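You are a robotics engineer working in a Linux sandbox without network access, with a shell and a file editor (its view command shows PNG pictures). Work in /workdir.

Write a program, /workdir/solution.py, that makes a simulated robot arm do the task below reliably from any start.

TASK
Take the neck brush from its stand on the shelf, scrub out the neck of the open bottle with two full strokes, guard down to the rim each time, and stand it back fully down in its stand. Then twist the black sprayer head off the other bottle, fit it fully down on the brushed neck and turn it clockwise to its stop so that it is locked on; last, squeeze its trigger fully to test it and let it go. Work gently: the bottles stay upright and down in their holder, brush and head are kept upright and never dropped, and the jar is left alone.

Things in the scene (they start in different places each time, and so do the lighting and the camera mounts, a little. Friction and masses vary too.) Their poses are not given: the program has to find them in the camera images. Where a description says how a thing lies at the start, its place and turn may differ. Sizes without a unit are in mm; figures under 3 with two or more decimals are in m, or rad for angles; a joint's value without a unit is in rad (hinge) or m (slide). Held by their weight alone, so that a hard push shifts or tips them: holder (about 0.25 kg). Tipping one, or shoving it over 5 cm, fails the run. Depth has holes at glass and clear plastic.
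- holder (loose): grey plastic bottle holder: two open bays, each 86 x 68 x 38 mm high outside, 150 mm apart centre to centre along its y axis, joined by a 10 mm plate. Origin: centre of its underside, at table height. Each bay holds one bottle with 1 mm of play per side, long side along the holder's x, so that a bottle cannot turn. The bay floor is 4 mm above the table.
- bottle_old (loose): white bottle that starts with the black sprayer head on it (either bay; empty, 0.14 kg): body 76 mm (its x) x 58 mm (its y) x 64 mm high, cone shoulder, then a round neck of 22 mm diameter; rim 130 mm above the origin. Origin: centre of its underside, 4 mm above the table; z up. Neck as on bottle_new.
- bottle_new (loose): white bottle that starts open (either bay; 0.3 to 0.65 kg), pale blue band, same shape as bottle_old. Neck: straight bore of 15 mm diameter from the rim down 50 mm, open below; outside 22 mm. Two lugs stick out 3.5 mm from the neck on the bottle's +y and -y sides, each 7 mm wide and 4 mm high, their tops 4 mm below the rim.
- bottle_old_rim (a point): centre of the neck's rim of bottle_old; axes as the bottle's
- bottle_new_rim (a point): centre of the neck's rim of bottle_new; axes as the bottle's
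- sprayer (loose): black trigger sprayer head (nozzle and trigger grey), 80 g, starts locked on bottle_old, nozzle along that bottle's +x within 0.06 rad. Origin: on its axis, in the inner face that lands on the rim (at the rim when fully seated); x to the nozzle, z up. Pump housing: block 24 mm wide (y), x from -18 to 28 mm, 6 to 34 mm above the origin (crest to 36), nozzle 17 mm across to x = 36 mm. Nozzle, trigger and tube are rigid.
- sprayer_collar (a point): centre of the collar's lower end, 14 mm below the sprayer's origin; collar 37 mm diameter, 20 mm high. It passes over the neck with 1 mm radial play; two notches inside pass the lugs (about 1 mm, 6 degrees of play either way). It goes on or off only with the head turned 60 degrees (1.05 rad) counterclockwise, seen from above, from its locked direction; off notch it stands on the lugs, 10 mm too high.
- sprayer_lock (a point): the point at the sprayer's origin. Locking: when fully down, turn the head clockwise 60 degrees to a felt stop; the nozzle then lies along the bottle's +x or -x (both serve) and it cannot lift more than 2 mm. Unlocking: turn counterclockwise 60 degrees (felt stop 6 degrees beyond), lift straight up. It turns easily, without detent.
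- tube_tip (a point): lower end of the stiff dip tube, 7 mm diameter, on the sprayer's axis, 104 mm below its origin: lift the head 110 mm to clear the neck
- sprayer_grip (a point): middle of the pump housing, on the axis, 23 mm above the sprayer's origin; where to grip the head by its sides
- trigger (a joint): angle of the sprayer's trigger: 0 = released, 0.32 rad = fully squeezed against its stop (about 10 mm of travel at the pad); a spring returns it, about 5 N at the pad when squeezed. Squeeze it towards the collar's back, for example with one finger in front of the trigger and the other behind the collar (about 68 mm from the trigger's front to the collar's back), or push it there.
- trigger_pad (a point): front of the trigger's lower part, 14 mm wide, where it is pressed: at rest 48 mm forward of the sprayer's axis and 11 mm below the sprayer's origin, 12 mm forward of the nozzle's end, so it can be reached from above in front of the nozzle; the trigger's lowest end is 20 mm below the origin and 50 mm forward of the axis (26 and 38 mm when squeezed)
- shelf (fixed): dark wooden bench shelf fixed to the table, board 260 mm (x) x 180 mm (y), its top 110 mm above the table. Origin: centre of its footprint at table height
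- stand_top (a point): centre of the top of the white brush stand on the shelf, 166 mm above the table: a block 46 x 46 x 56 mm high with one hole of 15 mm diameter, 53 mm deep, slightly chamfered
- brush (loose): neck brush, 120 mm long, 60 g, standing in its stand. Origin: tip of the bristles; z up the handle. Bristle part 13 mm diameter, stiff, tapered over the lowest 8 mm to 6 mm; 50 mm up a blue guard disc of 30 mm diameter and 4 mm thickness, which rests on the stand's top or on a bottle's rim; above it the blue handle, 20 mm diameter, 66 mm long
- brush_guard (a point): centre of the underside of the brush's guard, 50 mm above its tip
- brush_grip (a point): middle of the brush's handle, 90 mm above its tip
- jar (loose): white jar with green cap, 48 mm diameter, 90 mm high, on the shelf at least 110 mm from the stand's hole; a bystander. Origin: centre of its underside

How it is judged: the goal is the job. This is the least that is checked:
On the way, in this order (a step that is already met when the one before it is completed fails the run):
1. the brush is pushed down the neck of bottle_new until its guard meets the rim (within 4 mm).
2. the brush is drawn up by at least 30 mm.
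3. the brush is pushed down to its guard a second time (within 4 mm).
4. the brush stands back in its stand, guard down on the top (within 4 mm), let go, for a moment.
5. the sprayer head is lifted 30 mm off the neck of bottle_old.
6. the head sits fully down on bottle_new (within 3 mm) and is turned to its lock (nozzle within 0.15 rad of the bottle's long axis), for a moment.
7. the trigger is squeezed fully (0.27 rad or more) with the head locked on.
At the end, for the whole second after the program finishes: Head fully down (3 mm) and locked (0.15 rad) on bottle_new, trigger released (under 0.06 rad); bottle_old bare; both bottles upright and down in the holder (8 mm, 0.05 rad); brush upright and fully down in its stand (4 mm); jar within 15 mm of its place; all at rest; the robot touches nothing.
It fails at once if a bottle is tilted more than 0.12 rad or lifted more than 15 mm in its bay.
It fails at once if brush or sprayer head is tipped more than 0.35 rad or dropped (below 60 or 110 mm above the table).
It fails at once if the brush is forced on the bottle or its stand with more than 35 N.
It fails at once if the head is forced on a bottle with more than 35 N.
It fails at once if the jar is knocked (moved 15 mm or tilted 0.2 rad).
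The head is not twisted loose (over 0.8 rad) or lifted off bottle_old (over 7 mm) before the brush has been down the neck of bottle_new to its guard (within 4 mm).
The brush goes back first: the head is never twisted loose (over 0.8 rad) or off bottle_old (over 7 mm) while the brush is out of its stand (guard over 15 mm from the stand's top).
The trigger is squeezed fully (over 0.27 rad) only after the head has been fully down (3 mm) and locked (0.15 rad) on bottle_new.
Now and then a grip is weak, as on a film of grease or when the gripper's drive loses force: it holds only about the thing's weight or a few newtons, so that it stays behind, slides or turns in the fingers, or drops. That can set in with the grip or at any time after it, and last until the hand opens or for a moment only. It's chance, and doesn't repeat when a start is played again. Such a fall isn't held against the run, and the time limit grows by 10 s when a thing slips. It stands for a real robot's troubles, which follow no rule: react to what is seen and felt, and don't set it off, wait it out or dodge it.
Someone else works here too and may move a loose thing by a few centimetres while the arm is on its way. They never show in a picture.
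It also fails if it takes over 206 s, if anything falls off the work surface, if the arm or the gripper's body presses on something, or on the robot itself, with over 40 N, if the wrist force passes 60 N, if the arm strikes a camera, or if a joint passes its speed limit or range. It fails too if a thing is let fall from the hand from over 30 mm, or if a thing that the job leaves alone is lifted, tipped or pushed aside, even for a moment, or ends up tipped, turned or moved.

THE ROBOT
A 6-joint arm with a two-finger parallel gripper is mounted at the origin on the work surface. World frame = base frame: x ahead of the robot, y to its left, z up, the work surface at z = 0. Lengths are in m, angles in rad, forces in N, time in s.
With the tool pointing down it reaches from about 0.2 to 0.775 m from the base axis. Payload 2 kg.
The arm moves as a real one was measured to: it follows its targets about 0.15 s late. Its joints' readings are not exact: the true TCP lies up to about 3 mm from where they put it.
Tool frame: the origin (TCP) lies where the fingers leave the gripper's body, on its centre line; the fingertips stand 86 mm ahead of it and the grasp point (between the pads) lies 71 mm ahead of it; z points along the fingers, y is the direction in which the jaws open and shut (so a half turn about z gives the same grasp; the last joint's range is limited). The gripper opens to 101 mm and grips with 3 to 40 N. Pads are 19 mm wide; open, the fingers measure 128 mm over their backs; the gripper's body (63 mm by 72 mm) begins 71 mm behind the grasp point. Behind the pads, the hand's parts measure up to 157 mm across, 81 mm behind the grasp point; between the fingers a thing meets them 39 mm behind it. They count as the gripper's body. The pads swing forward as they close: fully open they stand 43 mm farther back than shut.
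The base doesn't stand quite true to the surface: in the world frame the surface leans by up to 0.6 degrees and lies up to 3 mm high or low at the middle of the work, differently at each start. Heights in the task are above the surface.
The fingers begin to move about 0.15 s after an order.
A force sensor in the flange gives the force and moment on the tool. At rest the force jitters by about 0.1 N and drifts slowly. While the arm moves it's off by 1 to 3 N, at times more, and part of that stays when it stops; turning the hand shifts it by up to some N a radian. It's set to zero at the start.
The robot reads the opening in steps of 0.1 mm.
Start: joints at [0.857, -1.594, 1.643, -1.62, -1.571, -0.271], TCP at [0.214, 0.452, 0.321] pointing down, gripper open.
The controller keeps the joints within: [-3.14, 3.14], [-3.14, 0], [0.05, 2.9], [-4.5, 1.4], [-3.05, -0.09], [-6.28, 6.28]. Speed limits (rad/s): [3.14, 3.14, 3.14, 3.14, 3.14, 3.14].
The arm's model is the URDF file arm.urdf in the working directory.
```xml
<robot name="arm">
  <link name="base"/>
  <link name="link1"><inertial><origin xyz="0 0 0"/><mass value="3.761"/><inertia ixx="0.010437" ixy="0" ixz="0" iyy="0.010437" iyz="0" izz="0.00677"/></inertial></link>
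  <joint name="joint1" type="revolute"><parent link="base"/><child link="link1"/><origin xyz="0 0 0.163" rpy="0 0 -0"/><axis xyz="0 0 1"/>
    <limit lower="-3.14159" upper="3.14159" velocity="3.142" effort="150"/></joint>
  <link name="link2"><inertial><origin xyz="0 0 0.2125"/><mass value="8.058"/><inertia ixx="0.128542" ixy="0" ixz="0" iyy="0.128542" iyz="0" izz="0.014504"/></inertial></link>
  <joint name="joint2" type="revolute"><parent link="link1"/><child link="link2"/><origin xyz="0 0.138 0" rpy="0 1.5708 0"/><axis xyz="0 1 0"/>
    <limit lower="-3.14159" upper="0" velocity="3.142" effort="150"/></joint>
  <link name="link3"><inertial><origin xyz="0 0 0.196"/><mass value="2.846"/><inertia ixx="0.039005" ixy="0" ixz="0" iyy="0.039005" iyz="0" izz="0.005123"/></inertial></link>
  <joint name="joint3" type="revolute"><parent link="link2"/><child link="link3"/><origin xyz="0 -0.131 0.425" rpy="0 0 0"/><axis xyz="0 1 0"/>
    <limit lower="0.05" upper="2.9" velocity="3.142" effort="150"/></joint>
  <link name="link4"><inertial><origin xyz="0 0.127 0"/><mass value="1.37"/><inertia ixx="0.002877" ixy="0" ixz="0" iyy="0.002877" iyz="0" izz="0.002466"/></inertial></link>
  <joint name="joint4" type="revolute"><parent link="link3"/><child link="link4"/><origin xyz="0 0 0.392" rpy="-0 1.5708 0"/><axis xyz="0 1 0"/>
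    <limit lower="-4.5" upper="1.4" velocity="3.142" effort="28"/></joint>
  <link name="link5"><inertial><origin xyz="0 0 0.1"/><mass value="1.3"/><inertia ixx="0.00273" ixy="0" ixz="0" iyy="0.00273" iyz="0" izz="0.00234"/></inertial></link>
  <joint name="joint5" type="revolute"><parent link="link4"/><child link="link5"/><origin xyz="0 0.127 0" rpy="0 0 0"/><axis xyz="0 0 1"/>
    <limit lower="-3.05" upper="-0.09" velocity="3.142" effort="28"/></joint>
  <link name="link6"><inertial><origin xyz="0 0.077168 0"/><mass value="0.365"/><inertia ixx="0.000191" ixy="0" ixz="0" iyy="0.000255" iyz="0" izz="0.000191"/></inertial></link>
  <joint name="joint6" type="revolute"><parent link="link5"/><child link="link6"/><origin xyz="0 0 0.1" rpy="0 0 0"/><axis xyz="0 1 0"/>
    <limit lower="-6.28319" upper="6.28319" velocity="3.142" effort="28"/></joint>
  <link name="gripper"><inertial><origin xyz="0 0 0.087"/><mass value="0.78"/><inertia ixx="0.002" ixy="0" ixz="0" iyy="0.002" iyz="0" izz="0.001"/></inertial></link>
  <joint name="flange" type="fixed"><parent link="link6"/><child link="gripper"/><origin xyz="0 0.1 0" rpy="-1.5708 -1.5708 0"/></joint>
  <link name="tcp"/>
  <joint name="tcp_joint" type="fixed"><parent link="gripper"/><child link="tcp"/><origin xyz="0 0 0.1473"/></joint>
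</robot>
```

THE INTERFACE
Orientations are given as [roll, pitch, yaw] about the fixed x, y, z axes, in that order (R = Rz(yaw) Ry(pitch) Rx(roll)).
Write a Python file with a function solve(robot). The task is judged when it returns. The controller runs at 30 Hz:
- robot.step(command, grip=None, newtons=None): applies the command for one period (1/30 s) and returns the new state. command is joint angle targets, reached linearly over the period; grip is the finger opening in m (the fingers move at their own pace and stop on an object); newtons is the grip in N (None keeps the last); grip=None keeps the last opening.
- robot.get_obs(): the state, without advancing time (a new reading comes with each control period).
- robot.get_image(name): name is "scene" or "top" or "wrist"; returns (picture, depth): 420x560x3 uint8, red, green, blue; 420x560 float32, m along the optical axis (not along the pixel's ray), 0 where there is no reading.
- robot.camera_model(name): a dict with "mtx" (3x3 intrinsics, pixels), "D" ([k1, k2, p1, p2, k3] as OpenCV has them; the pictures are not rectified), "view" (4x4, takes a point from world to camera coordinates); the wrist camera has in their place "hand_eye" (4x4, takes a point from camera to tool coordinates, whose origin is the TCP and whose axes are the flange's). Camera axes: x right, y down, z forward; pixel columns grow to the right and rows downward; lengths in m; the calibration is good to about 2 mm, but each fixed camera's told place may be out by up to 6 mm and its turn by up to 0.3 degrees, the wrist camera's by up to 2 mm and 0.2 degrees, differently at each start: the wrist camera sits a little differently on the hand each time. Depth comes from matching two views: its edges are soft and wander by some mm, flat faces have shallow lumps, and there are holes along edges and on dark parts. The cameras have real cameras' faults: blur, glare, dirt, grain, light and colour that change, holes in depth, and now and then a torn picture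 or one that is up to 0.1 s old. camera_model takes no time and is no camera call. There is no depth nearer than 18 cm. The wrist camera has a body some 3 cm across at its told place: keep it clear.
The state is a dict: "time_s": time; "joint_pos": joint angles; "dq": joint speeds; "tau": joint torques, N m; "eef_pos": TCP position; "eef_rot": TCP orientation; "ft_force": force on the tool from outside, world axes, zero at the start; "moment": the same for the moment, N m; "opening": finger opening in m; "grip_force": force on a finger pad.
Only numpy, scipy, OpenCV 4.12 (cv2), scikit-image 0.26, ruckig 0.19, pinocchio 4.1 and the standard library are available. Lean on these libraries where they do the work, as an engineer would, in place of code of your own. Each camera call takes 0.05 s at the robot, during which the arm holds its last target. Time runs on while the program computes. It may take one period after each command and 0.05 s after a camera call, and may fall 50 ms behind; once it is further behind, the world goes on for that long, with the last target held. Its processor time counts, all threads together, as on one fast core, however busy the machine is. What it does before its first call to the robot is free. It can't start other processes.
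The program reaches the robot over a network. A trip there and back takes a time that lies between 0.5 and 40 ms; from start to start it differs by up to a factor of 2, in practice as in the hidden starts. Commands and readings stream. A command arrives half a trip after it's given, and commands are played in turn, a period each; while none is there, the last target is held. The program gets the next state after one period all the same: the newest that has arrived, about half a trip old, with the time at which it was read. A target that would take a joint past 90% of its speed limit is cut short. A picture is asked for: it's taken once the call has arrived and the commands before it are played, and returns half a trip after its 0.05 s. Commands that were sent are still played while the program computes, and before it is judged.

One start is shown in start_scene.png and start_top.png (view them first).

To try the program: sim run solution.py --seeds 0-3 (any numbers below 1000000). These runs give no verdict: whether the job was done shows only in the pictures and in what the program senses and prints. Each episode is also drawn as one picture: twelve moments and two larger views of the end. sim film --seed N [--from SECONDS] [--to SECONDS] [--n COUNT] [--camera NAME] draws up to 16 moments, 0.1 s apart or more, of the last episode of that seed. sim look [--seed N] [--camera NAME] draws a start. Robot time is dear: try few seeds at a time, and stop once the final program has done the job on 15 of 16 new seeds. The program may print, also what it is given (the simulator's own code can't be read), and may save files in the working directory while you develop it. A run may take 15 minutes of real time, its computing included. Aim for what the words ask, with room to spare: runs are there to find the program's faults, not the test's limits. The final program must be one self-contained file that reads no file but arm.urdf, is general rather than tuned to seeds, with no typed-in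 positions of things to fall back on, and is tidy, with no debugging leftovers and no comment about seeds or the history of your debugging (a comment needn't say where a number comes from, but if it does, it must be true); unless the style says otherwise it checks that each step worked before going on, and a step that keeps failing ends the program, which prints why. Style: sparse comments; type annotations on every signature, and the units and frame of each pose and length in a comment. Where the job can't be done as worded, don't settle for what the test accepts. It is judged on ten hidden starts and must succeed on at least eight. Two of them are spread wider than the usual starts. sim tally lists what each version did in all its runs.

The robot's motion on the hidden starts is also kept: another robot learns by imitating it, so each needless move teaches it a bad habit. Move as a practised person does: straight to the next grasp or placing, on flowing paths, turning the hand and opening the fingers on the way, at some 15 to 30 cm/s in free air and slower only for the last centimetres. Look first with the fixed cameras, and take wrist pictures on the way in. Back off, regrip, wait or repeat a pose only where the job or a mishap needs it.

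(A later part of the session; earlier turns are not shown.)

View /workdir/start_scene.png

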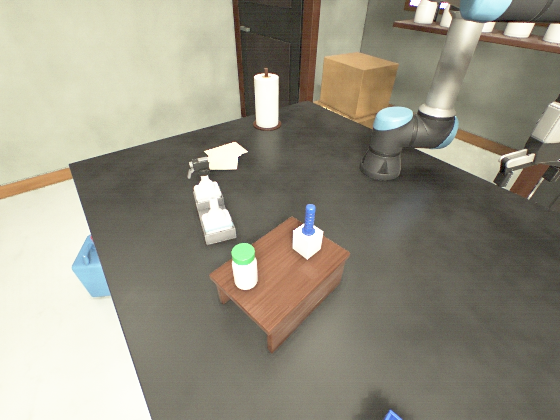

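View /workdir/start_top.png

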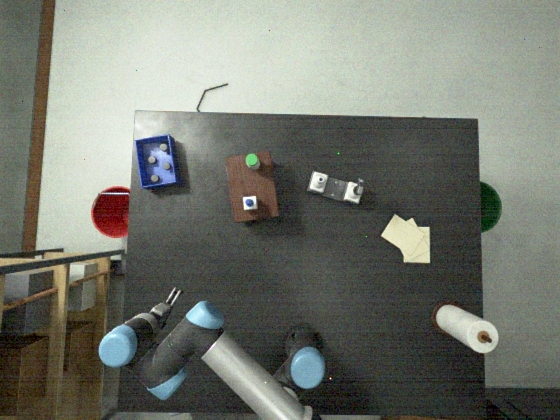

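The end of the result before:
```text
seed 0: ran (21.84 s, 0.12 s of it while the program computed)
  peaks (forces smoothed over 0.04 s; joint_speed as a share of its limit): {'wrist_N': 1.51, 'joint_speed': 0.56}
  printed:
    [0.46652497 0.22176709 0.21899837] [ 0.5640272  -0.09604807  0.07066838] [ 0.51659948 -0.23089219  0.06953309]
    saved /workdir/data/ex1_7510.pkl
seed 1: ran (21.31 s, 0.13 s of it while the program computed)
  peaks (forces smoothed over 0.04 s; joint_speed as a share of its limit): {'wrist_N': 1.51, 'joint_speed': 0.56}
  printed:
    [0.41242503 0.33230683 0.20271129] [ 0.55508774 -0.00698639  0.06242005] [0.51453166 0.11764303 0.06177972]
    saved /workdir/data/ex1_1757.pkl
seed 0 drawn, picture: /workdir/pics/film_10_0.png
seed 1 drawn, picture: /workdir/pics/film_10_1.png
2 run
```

```bash
cd /workdir; cat > sheet.py <<'E'
import sys,pickle,numpy as np,cv2
def sheet(ims,cols,out):
    while len(ims)%cols: ims.append(np.zeros_like(ims[0]))
    cv2.imwrite(out,np.vstack([np.hstack(ims[i:i+cols]) for i in range(0,len(ims),cols)]))
def dcol(d,lo=.17,hi=.5):
    H=cv2.applyColorMap(np.clip((d-lo)/(hi-lo)*255,0,255).astype(np.uint8),cv2.COLORMAP_JET);H[d==0]=0;return H
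if __name__=='__main__':
    d=pickle.load(open(sys.argv[1],'rb'));idx=eval(sys.argv[2]);dep=len(sys.argv)>4
    ims=[]
    for i in idx:
        e=d['imgs'][i];a=e['img'][...,::-1].copy();cv2.putText(a,f"{i} {e['tag']} {e['o0']['time_s']:.1f}",(5,15),0,.5,(0,255,255));ims.append(a)
        if dep: ims.append(dcol(e['dep']))
    sheet(ims,4 if dep else 3,sys.argv[3])
E
python3 sheet.py data/ex1_7510.pkl "[2,3,4,5,7,9]" v.png; python3 sheet.py data/ex1_7510.pkl "[10,11,12,13,14,15,16,17]" v2.png d;python3 sheet.py data/ex1_1757.pkl "[10,11,12,13,14,16,17,20]" v3.png d
```

View /workdir/v.png

View /workdir/v2.png

View /workdir/v3.png

View /workdir/pics/film_10_0.png

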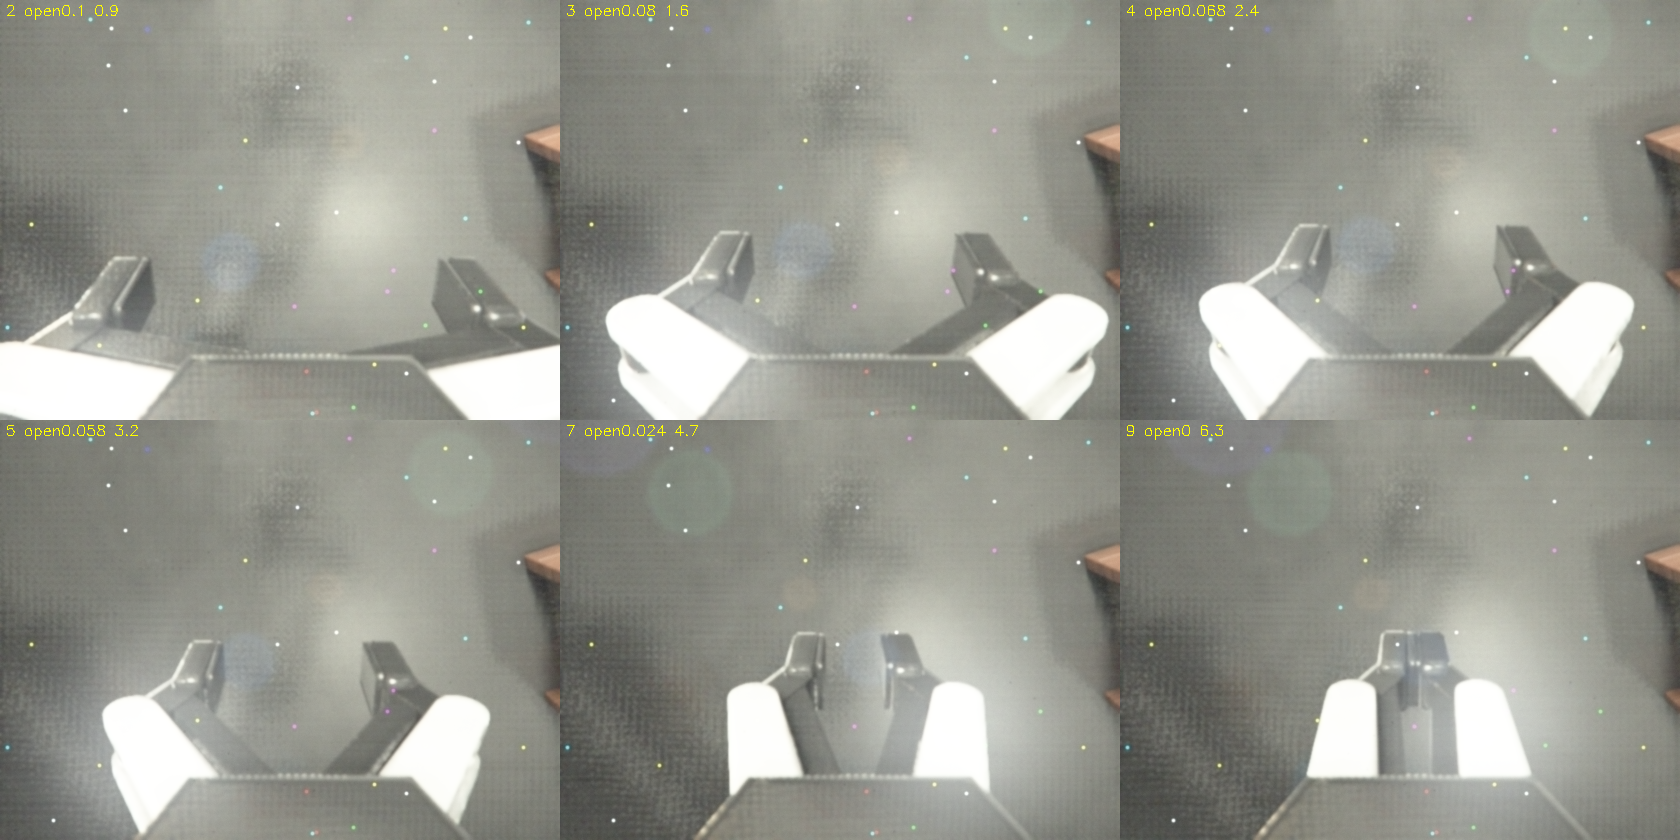

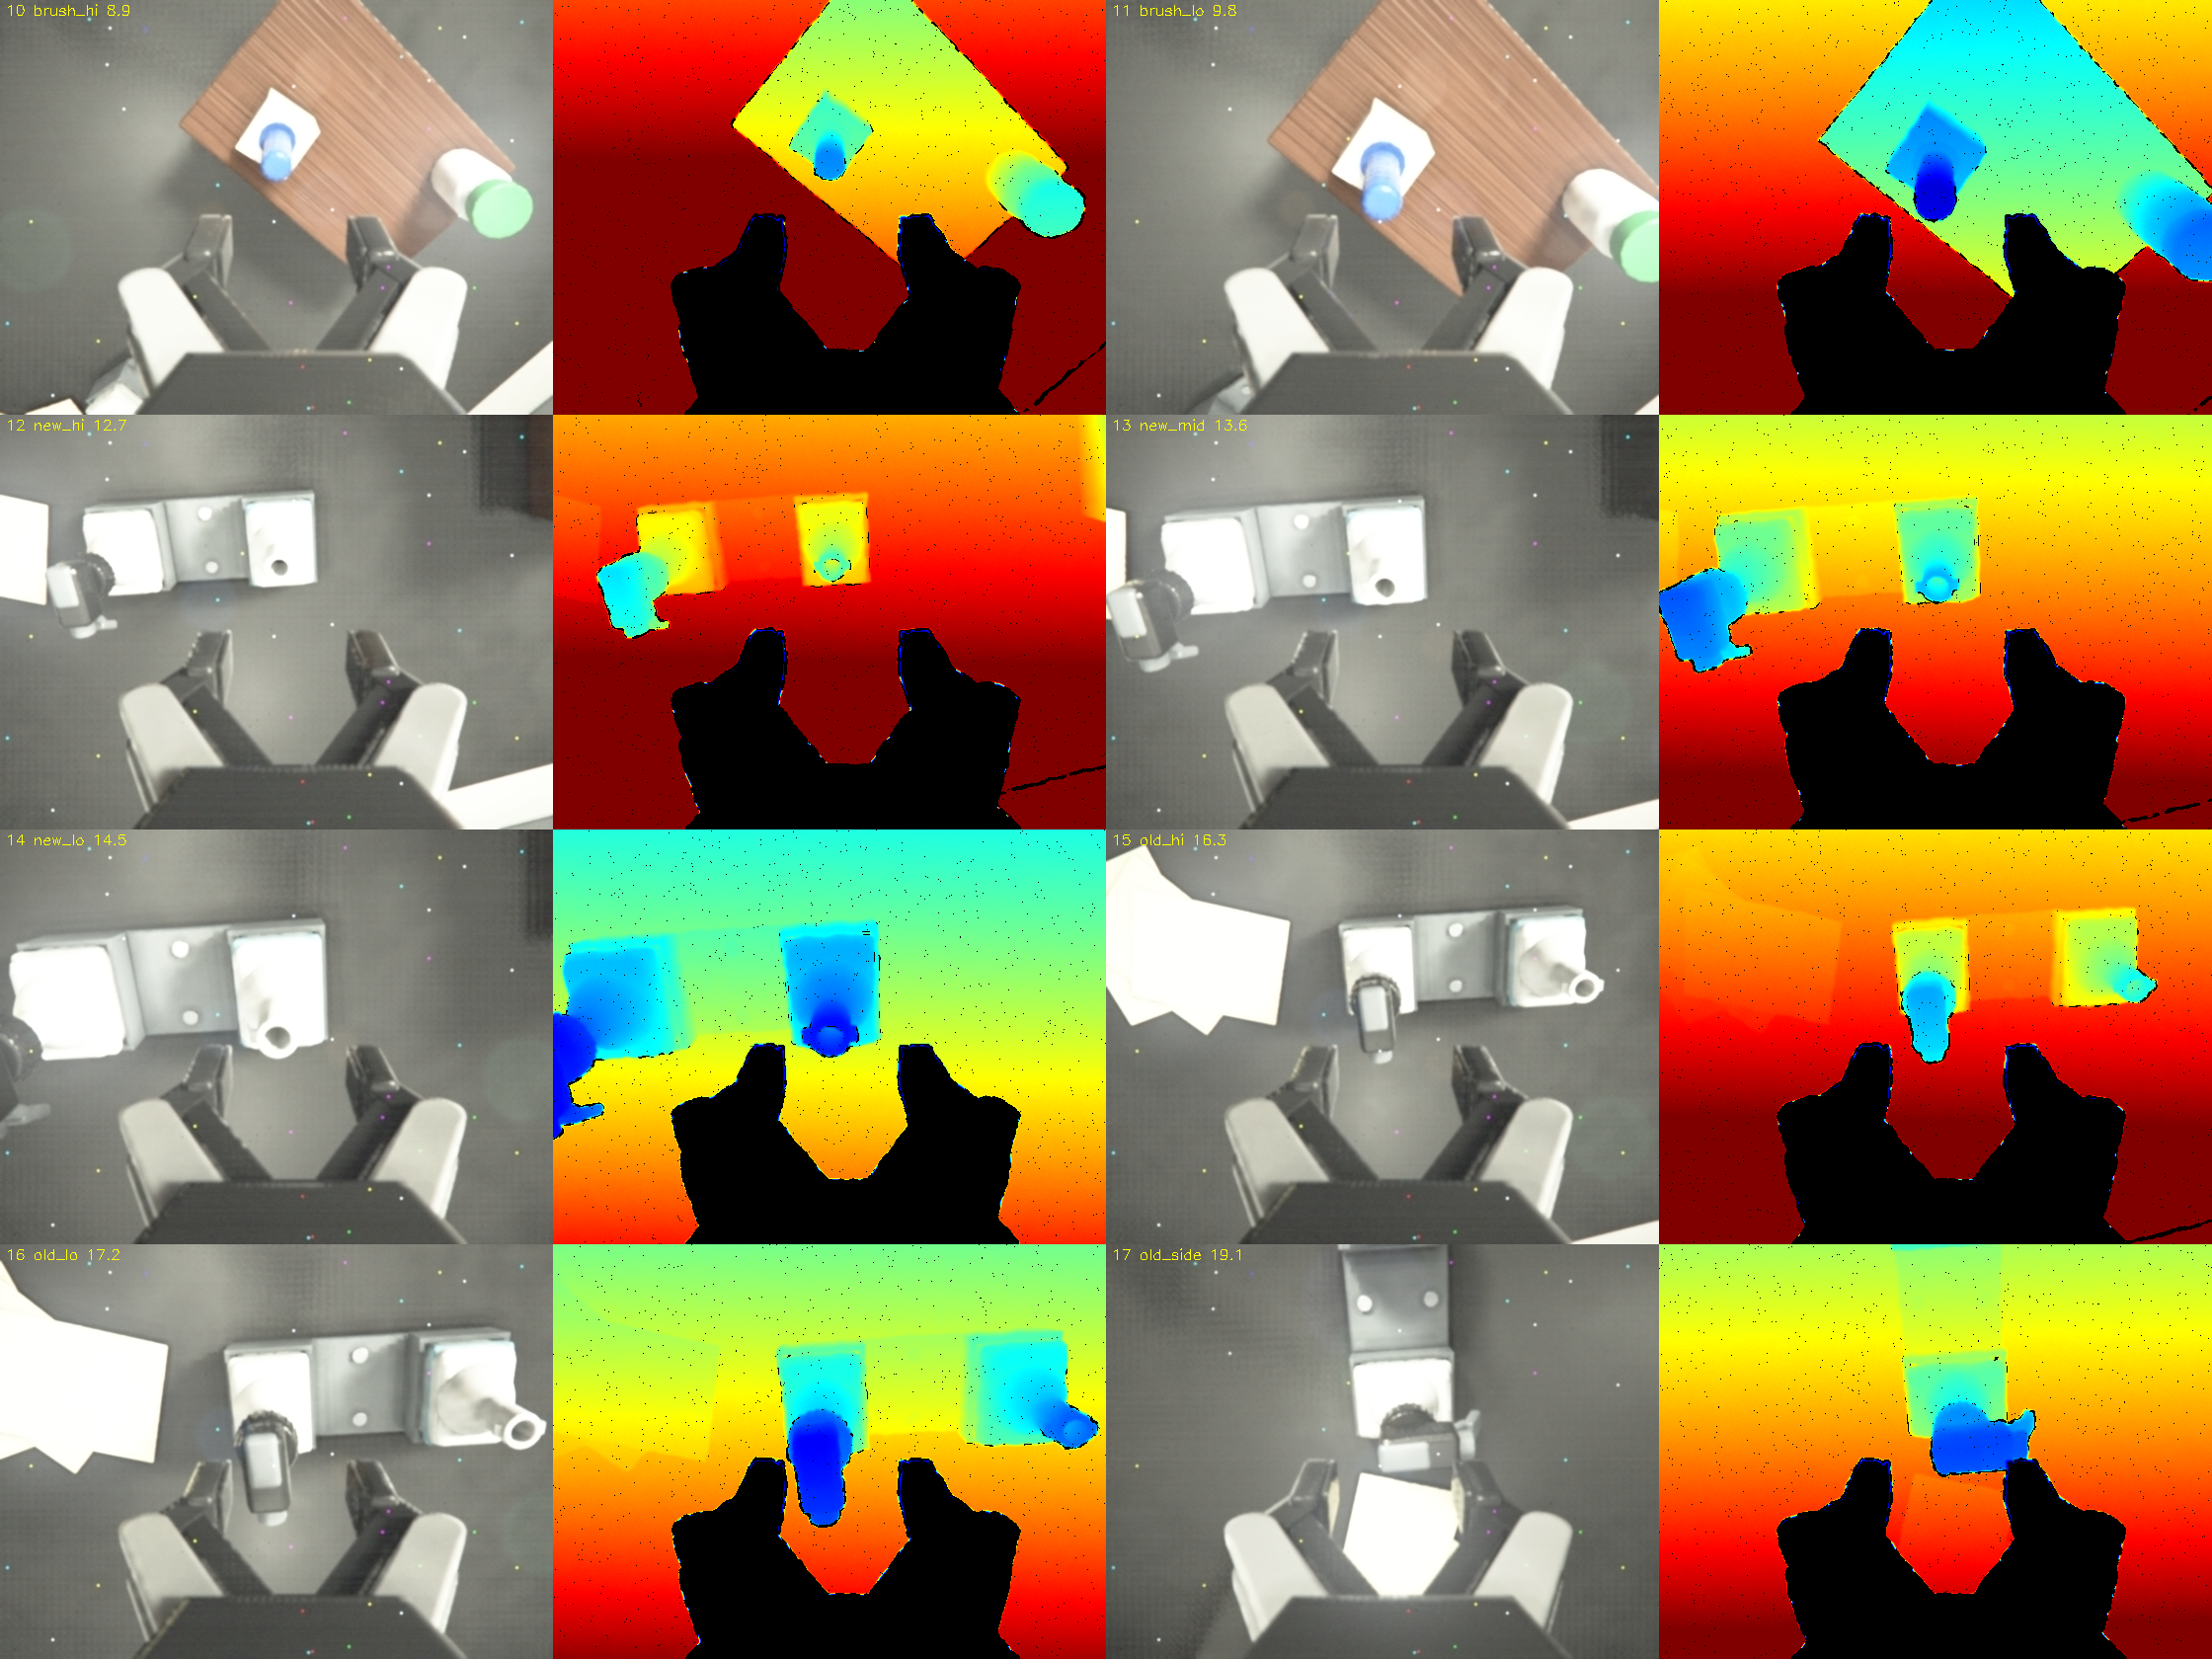

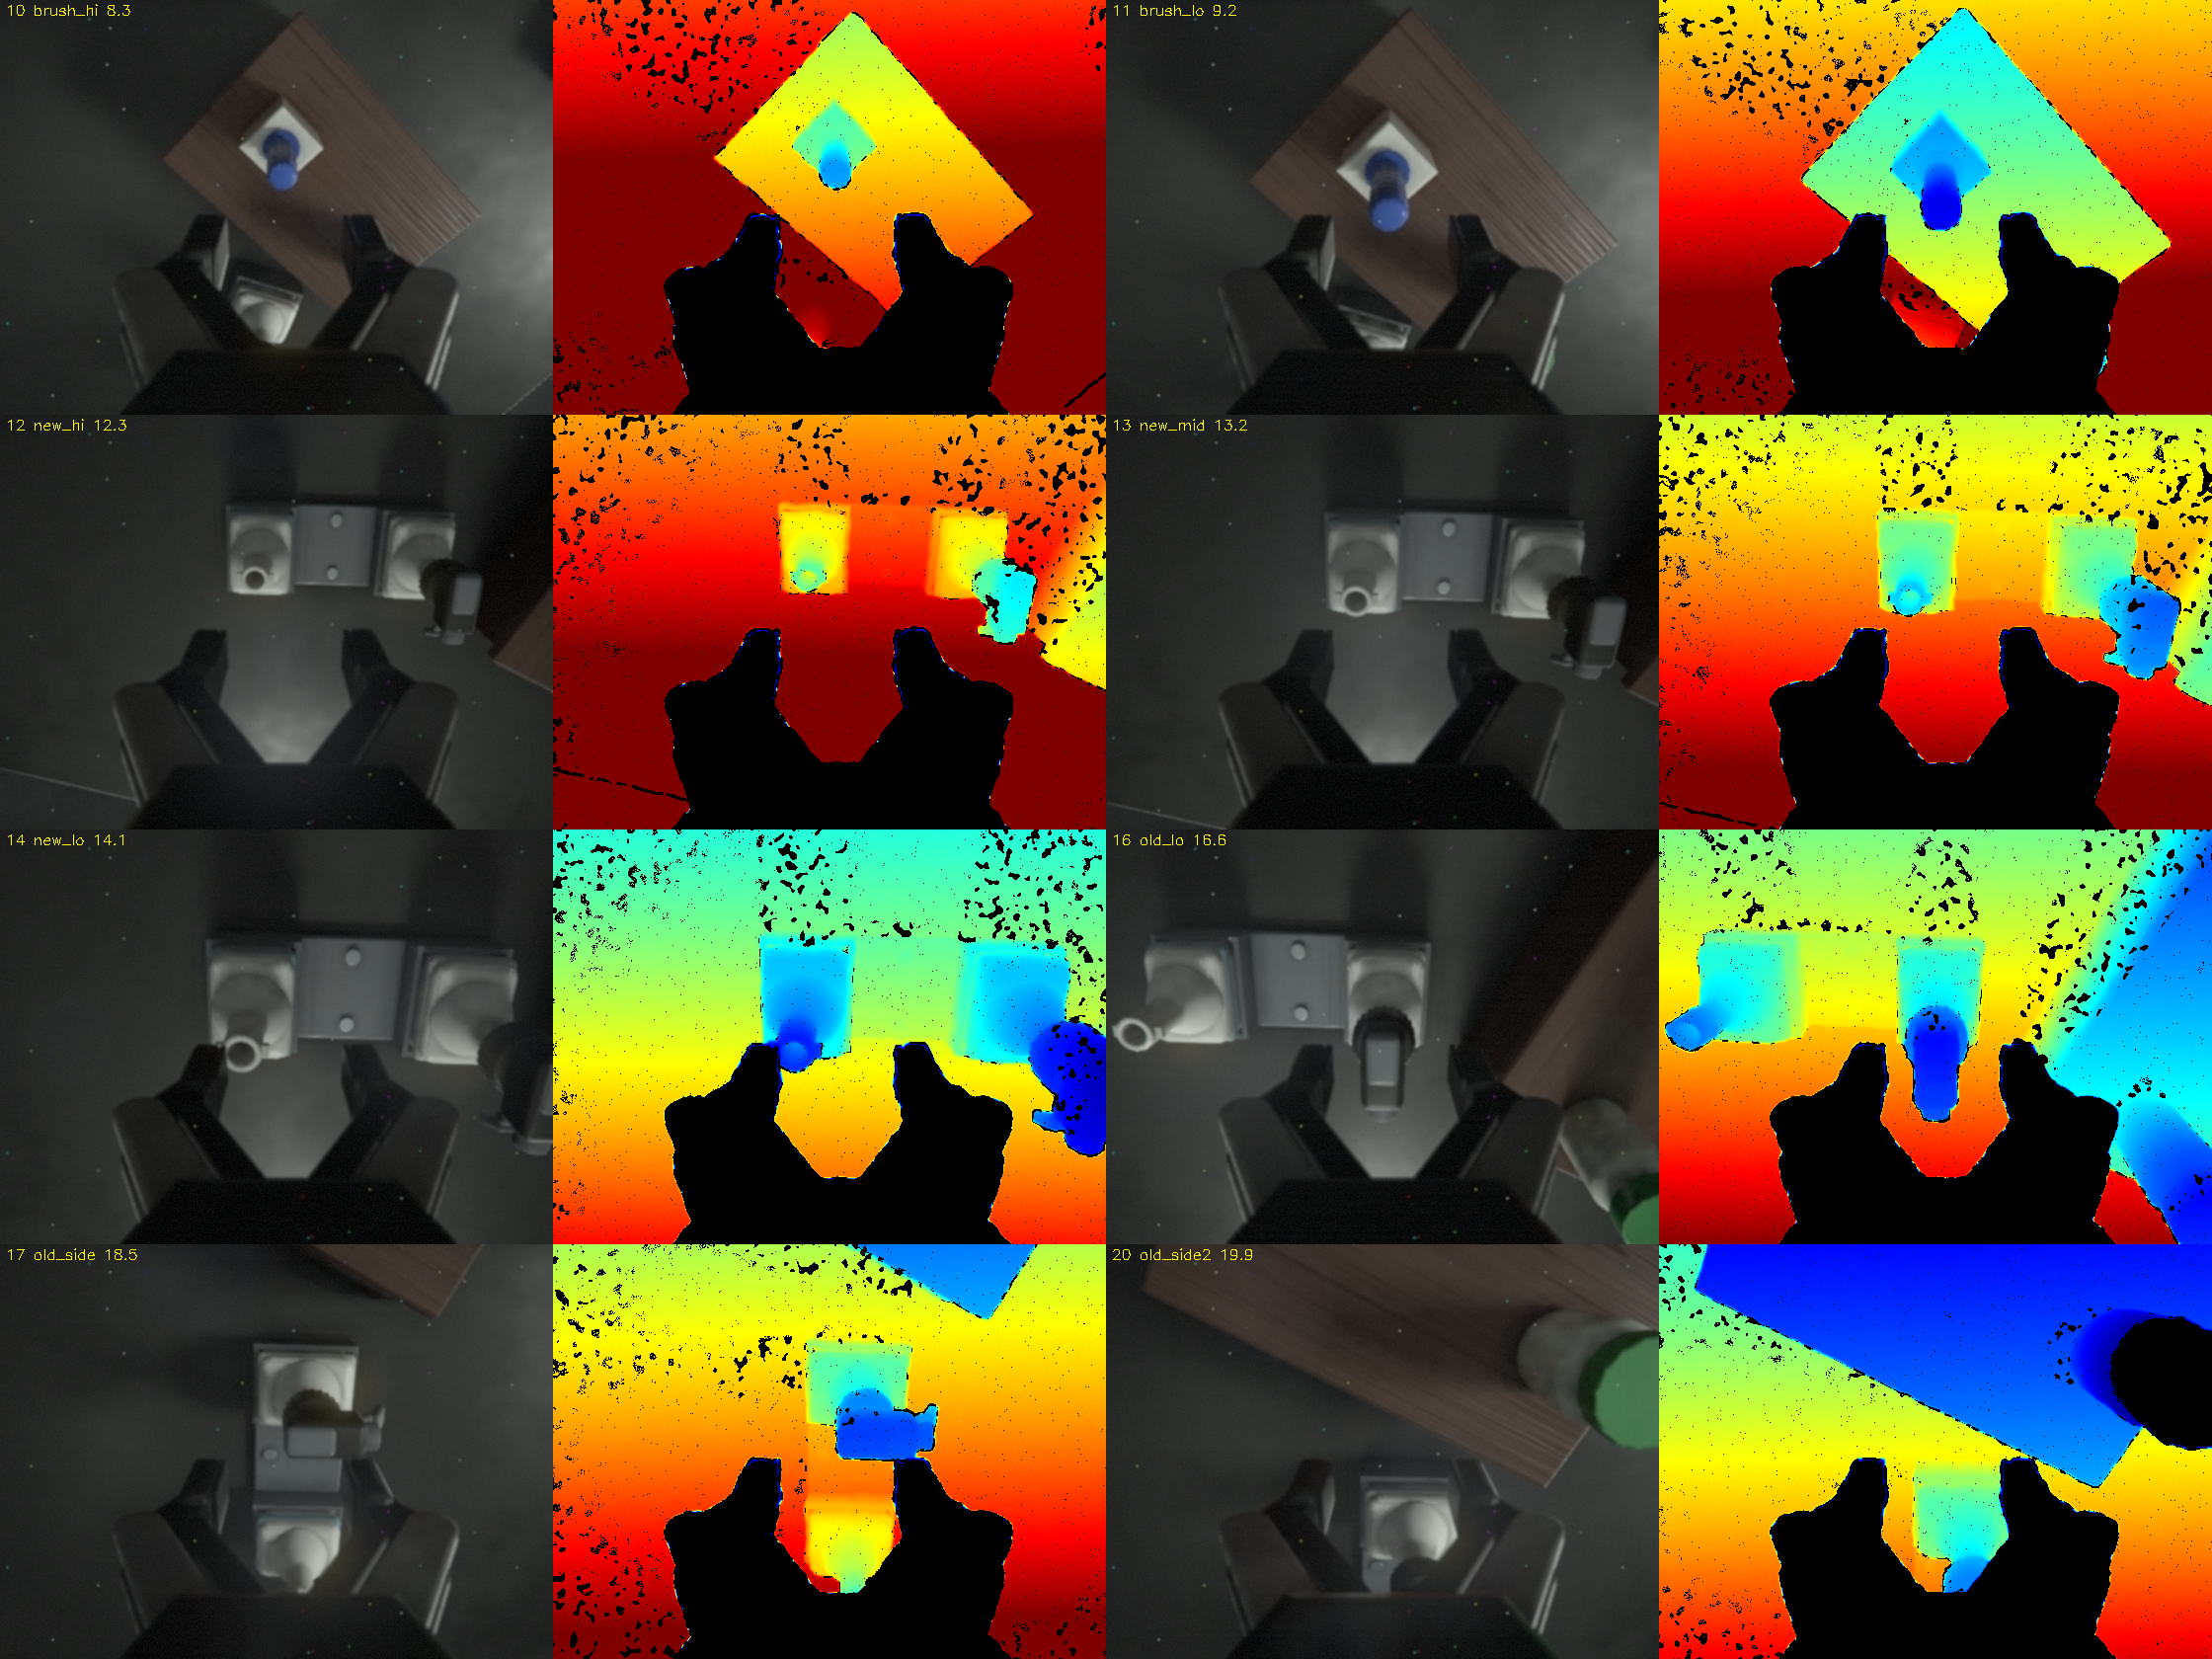

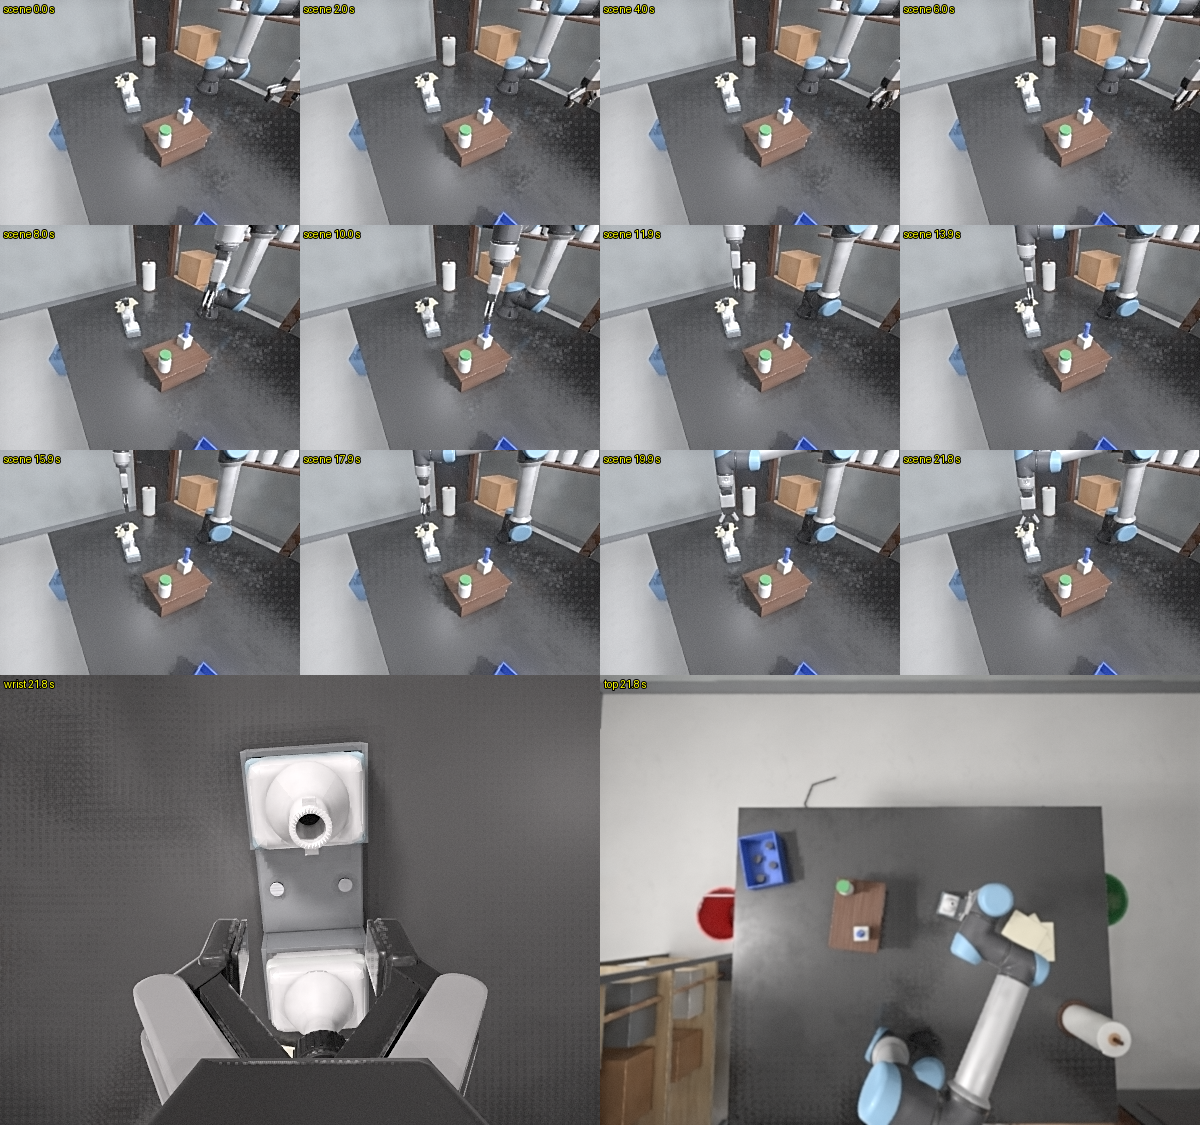

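```bash
cd /workdir; cat > g1.py <<'E'
import pickle,numpy as np,cv2,pinocchio as pin
from sheet import sheet
np.set_printoptions(precision=4,suppress=True,linewidth=150)
d=pickle.load(open('data/ex1_7510.pkl','rb'));m=d['m']['wrist'];K=m['mtx'];HE=m['hand_eye'];Ti=np.linalg.inv(HE)
ims=[]
for i in [3,4,5,7,9,2]:
    e=d['imgs'][i]; print(e['tag'],e['o0']['opening'])
    y,z=np.meshgrid(np.arange(-70,70,.25),np.arange(-10,100,.25))
    P=np.stack([np.full_like(y,9.5),y,z],-1)/1000@Ti[:3,:3].T+Ti[:3,3];uv=P@K.T;uv=(uv[...,:2]/uv[...,2:]).astype(np.float32)
    a=cv2.remap(e['img'][...,::-1],uv[...,0],uv[...,1],cv2.INTER_CUBIC).copy()
    for g in range(0,560,40): a[:,g]=(0,0,255) if g==280 else (0,160,0)
    for g in range(0,440,40): a[g]=(0,160,0);cv2.putText(a,str(g//4-10),(2,g+12),0,.4,(0,0,255))
    ims.append(a)
sheet(ims,3,'v.png')
# ortho views of clouds
def wc(e,m):
    dep=e['dep'];u,v=np.meshgrid(np.arange(560),np.arange(420));K=m['mtx']
    P=np.dstack([(u-K[0,2])/K[0,0]*dep,(v-K[1,2])/K[1,1]*dep,dep]);T=np.eye(4);T[:3,:3]=pin.rpy.rpyToMatrix(*e['o1']['eef_rot']);T[:3,3]=e['o1']['eef_pos'];T=T@m['hand_eye']
    return P@T[:3,:3].T+T[:3,3]
if __name__=='__main__':
  ims=[]
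  for f,ii in (('ex1_7510',[14,16,17,11]),('ex1_1757',[14,16,17,11])):
    d=pickle.load(open(f'data/{f}.pkl','rb'))
    for i in ii:
        e=d['imgs'][i];P=wc(e,d['m']['wrist'])[e['dep']>.185];o=e['o1'];Y=d['imgs'][14]['o1']['eef_rot'][2]-np.pi
        P[:,:2]=(P[:,:2]-o['eef_pos'][:2])@np.array([[np.cos(Y),-np.sin(Y)],[np.sin(Y),np.cos(Y)]])
        P=P[(abs(P[:,0])<.065)&(abs(P[:,1])<.05)]*1000
        if i==11:P[:,2]-=80
        for ax in (0,1):
            a=np.zeros((540,400,3),np.uint8)
            for g in range(20,400,30): a[:,g]=(0,60,0)
            for g in range(0,540,30): a[g]=(0,60,0);cv2.putText(a,str(175-g//3),(2,g+10),0,.3,(0,0,255))
            r=((175-P[:,2])*3).astype(int);c=(P[:,ax]*3+200).astype(int);k=(r>=0)&(r<540)&(c>=0)&(c<400);a[r[k],c[k]]=255;ims.append(a)
  sheet(ims[:8],4,'v2.png')
  S=d['steps'];print(np.array([np.r_[s[3]['time_s'],s[3]['ft_force'],s[3]['moment'],s[3]['eef_pos'],s[3]['opening']] for s in S[150:500:6]]))
E
python3 g1.py
```

View /workdir/v.png

View /workdir/v2.png

```text
open0.08 0.080013
open0.068 0.06794399999999999
open0.058 0.057961
open0.024 0.023989
open0 -0.0
open0.1 0.099979
[[ 5.6833 -0.0026  0.0449 -0.0891  0.0022 -0.0029  0.008   0.2142  0.4518  0.3212  0.02  ]
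 [ 5.8833 -0.0824  0.2611 -0.1403  0.0168  0.0055  0.0008  0.2142  0.4518  0.3212  0.0007]
 [ 6.0833  0.0556  0.0366  0.0797  0.0066  0.0025 -0.0028  0.2142  0.4518  0.3212 -0.    ]
 [ 6.35    0.042  -0.11   -0.326   0.0038  0.0119  0.0045  0.2142  0.4518  0.3212 -0.    ]
 [ 6.55   -0.356   1.6961  0.0996  0.0354  0.0753  0.0066  0.2172  0.45    0.3224  0.0072]
 [ 6.75    0.2611  0.9437  0.2068  0.0286  0.0498  0.0039  0.2344  0.4397  0.3292  0.0325]
 [ 6.95   -1.5114  1.9813  0.1429  0.0329  0.0229  0.0091  0.265   0.4215  0.3414  0.0499]
 [ 7.15    0.7464  4.2843  0.0193  0.0166 -0.0145 -0.0056  0.3031  0.3987  0.3565  0.0499]
 [ 7.35   -0.2359  1.8035  0.2287 -0.0125 -0.0218 -0.0286  0.3427  0.3748  0.3722  0.0499]
 [ 7.55    1.268   2.4585  0.0266 -0.0185 -0.0721 -0.0344  0.3779  0.3535  0.3862  0.0499]
 [ 7.75    1.6525  2.6525  1.2391 -0.0146 -0.0936 -0.0343  0.4025  0.3384  0.396   0.0499]
 [ 7.95    2.2485  4.2248  0.2186  0.0163 -0.0289 -0.0652  0.4116  0.3329  0.3996  0.0499]
 [ 8.15    1.6937  4.641   0.3524  0.0509 -0.0057 -0.0557  0.4124  0.3323  0.4     0.0499]
 [ 8.4167  1.7293  4.5209  0.6391  0.0117 -0.0022 -0.0518  0.4124  0.3323  0.4     0.0499]
 [ 8.6167  1.9577  5.3419  0.1484  0.0461 -0.0126 -0.0577  0.4128  0.3325  0.3802  0.0501]
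 [ 8.8167  1.6963  3.6078 -0.4591  0.0197 -0.0242 -0.064   0.4124  0.3323  0.3452  0.0499]
 [ 9.0167  1.8159  4.4031 -0.082   0.0434 -0.0154 -0.0319  0.4124  0.3323  0.3404  0.0501]
 [ 9.2833  2.0131  4.6192  0.2425  0.0426 -0.0082 -0.0314  0.4124  0.3323  0.34    0.0501]
 [ 9.4833  1.7238  4.8449 -2.0191  0.0185 -0.0101 -0.0417  0.4124  0.3323  0.3532  0.0499]
 [ 9.6833  2.2442  4.2747  1.2073  0.0392 -0.0143 -0.0534  0.4128  0.3324  0.3919  0.0501]
 [ 9.8833  1.5662  5.0604  0.1149  0.086   0.0026 -0.047   0.4148  0.3269  0.3988  0.0501]
 [10.0833  2.908   5.4181  0.1981  0.084   0.0215 -0.0694  0.4225  0.3087  0.3972  0.0501]
 [10.2833  2.7339  4.9322  0.4486  0.0682  0.0014 -0.0863  0.435   0.2791  0.3937  0.0501]
 [10.4833  2.4006  5.7388  0.5274  0.0764 -0.0072 -0.0888  0.4511  0.2411  0.3892  0.0501]
 [10.6833  0.0073  5.5584  0.5435  0.0579 -0.0041 -0.1017  0.4694  0.1977  0.3841  0.0501]
 [10.8833 -0.0646  6.9605 -0.4559  0.0382 -0.0109 -0.0979  0.4887  0.1519  0.3787  0.0501]
 [11.0833 -2.2184  7.3826  1.9064  0.0392 -0.0061 -0.1138  0.5077  0.1069  0.3734  0.0501]
 [11.2833 -0.5277  8.7416  0.3081  0.0302 -0.0249 -0.1171  0.5249  0.0656  0.3686  0.0501]
 [11.4833 -1.3501  8.2979 -0.5672  0.0253 -0.0043 -0.1313  0.5393  0.0311  0.3645  0.0501]
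 [11.6833 -2.3518  7.1494 -0.5247 -0.0046 -0.0287 -0.1304  0.5495  0.0064  0.3615  0.0501]
 [11.8833 -1.947   8.4656  0.1231  0.0016 -0.0204 -0.157   0.5544 -0.0052  0.3601  0.0501]
 [12.0833 -1.626   8.0086 -0.1338  0.0414  0.0075 -0.1392  0.555  -0.0069  0.36    0.0501]
 [12.2833 -1.6481  8.3385  0.016   0.0555  0.0114 -0.1457  0.5551 -0.007   0.36    0.0501]
 [12.55   -1.1699  8.2655  2.807   0.0647  0.0038 -0.134   0.5554 -0.0071  0.3523  0.0501]
 [12.75   -2.7839  7.3389 -0.4372  0.0554  0.0098 -0.14    0.5551 -0.007   0.3178  0.0501]
 [12.95   -1.793   8.4792  0.8438  0.0574  0.0055 -0.1292  0.5551 -0.007   0.3105  0.0501]
 [13.15   -1.8984  7.924   0.3679  0.0471 -0.0011 -0.142   0.5551 -0.007   0.3101  0.0501]
 [13.4167 -2.1886  7.7754  1.6336  0.0421  0.0103 -0.1416  0.5554 -0.007   0.3023  0.0501]
 [13.6167 -2.3569  7.766  -1.6397  0.0624  0.0054 -0.1466  0.5552 -0.007   0.2625  0.0501]
 [13.8167 -1.2635  8.1224 -0.5063  0.0637 -0.0099 -0.1453  0.5551 -0.007   0.2508  0.0501]
 [14.0167 -1.7546  8.3644 -0.3452  0.0395 -0.0017 -0.1211  0.5551 -0.007   0.2501  0.0501]
 [14.2833 -2.5276  8.2483 -1.4555  0.0629  0.0196 -0.1322  0.5549 -0.0069  0.2538  0.0501]
 [14.4833 -2.7234  9.1749 -0.276   0.0666 -0.0095 -0.1421  0.5555 -0.0071  0.2916  0.0501]
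 [14.6833 -1.2972  6.9751 -0.1827 -0.0877 -0.039  -0.1436  0.5533 -0.0011  0.3101  0.0501]
 [14.8833 -1.0151  7.0765  1.1266 -0.0201 -0.0157 -0.113   0.5434  0.0298  0.3187  0.0501]
 [15.0833 -1.5471  7.3931  0.5652  0.0932  0.0173 -0.1128  0.5292  0.0737  0.3295  0.0501]
 [15.2833 -2.3801  9.3488 -0.3515  0.2102  0.0659 -0.1397  0.5179  0.108   0.3378  0.0501]
 [15.4833 -1.6583  7.5493  0.0557  0.0678  0.0137 -0.1327  0.5148  0.117   0.3399  0.0501]
 [15.6833 -1.8516  7.8055 -0.369   0.0342  0.0013 -0.1102  0.5146  0.1176  0.34    0.0501]
 [15.95   -1.765   7.4457  1.5074  0.0536  0.0033 -0.1263  0.5146  0.1176  0.3385  0.0501]
 [16.15   -2.0749  8.4742 -0.1695  0.0556 -0.0065 -0.1413  0.5149  0.1176  0.3054  0.0501]
 [16.35   -2.1057  7.7308 -0.1887  0.0575  0.0007 -0.129   0.5145  0.1177  0.282   0.0501]
 [16.55   -2.3331  8.4186  0.2402  0.0504  0.0201 -0.1478  0.5145  0.1176  0.2801  0.0501]
 [16.8167 -2.4432  8.1587  0.7439  0.0441  0.0076 -0.1402  0.5145  0.1176  0.2801  0.0501]
 [17.0167 -1.2677  8.0154  0.2802  0.0507 -0.0009 -0.1146  0.5145  0.1176  0.2809  0.0501]
 [17.2167 -0.6525  7.8598 -0.973   0.0507 -0.01   -0.1263  0.5145  0.1176  0.2837  0.0501]
 [17.4167  0.2372  6.7263 -1.0747  0.0427 -0.0211 -0.0827  0.5145  0.1176  0.2877  0.0501]
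 [17.6167  0.7635  6.2625 -0.9845  0.033  -0.0089 -0.082   0.5145  0.1177  0.2922  0.0501]
 [17.8167  2.0053  4.4566 -1.5371  0.0296 -0.0144 -0.0617  0.5145  0.1176  0.2963  0.0501]]
```

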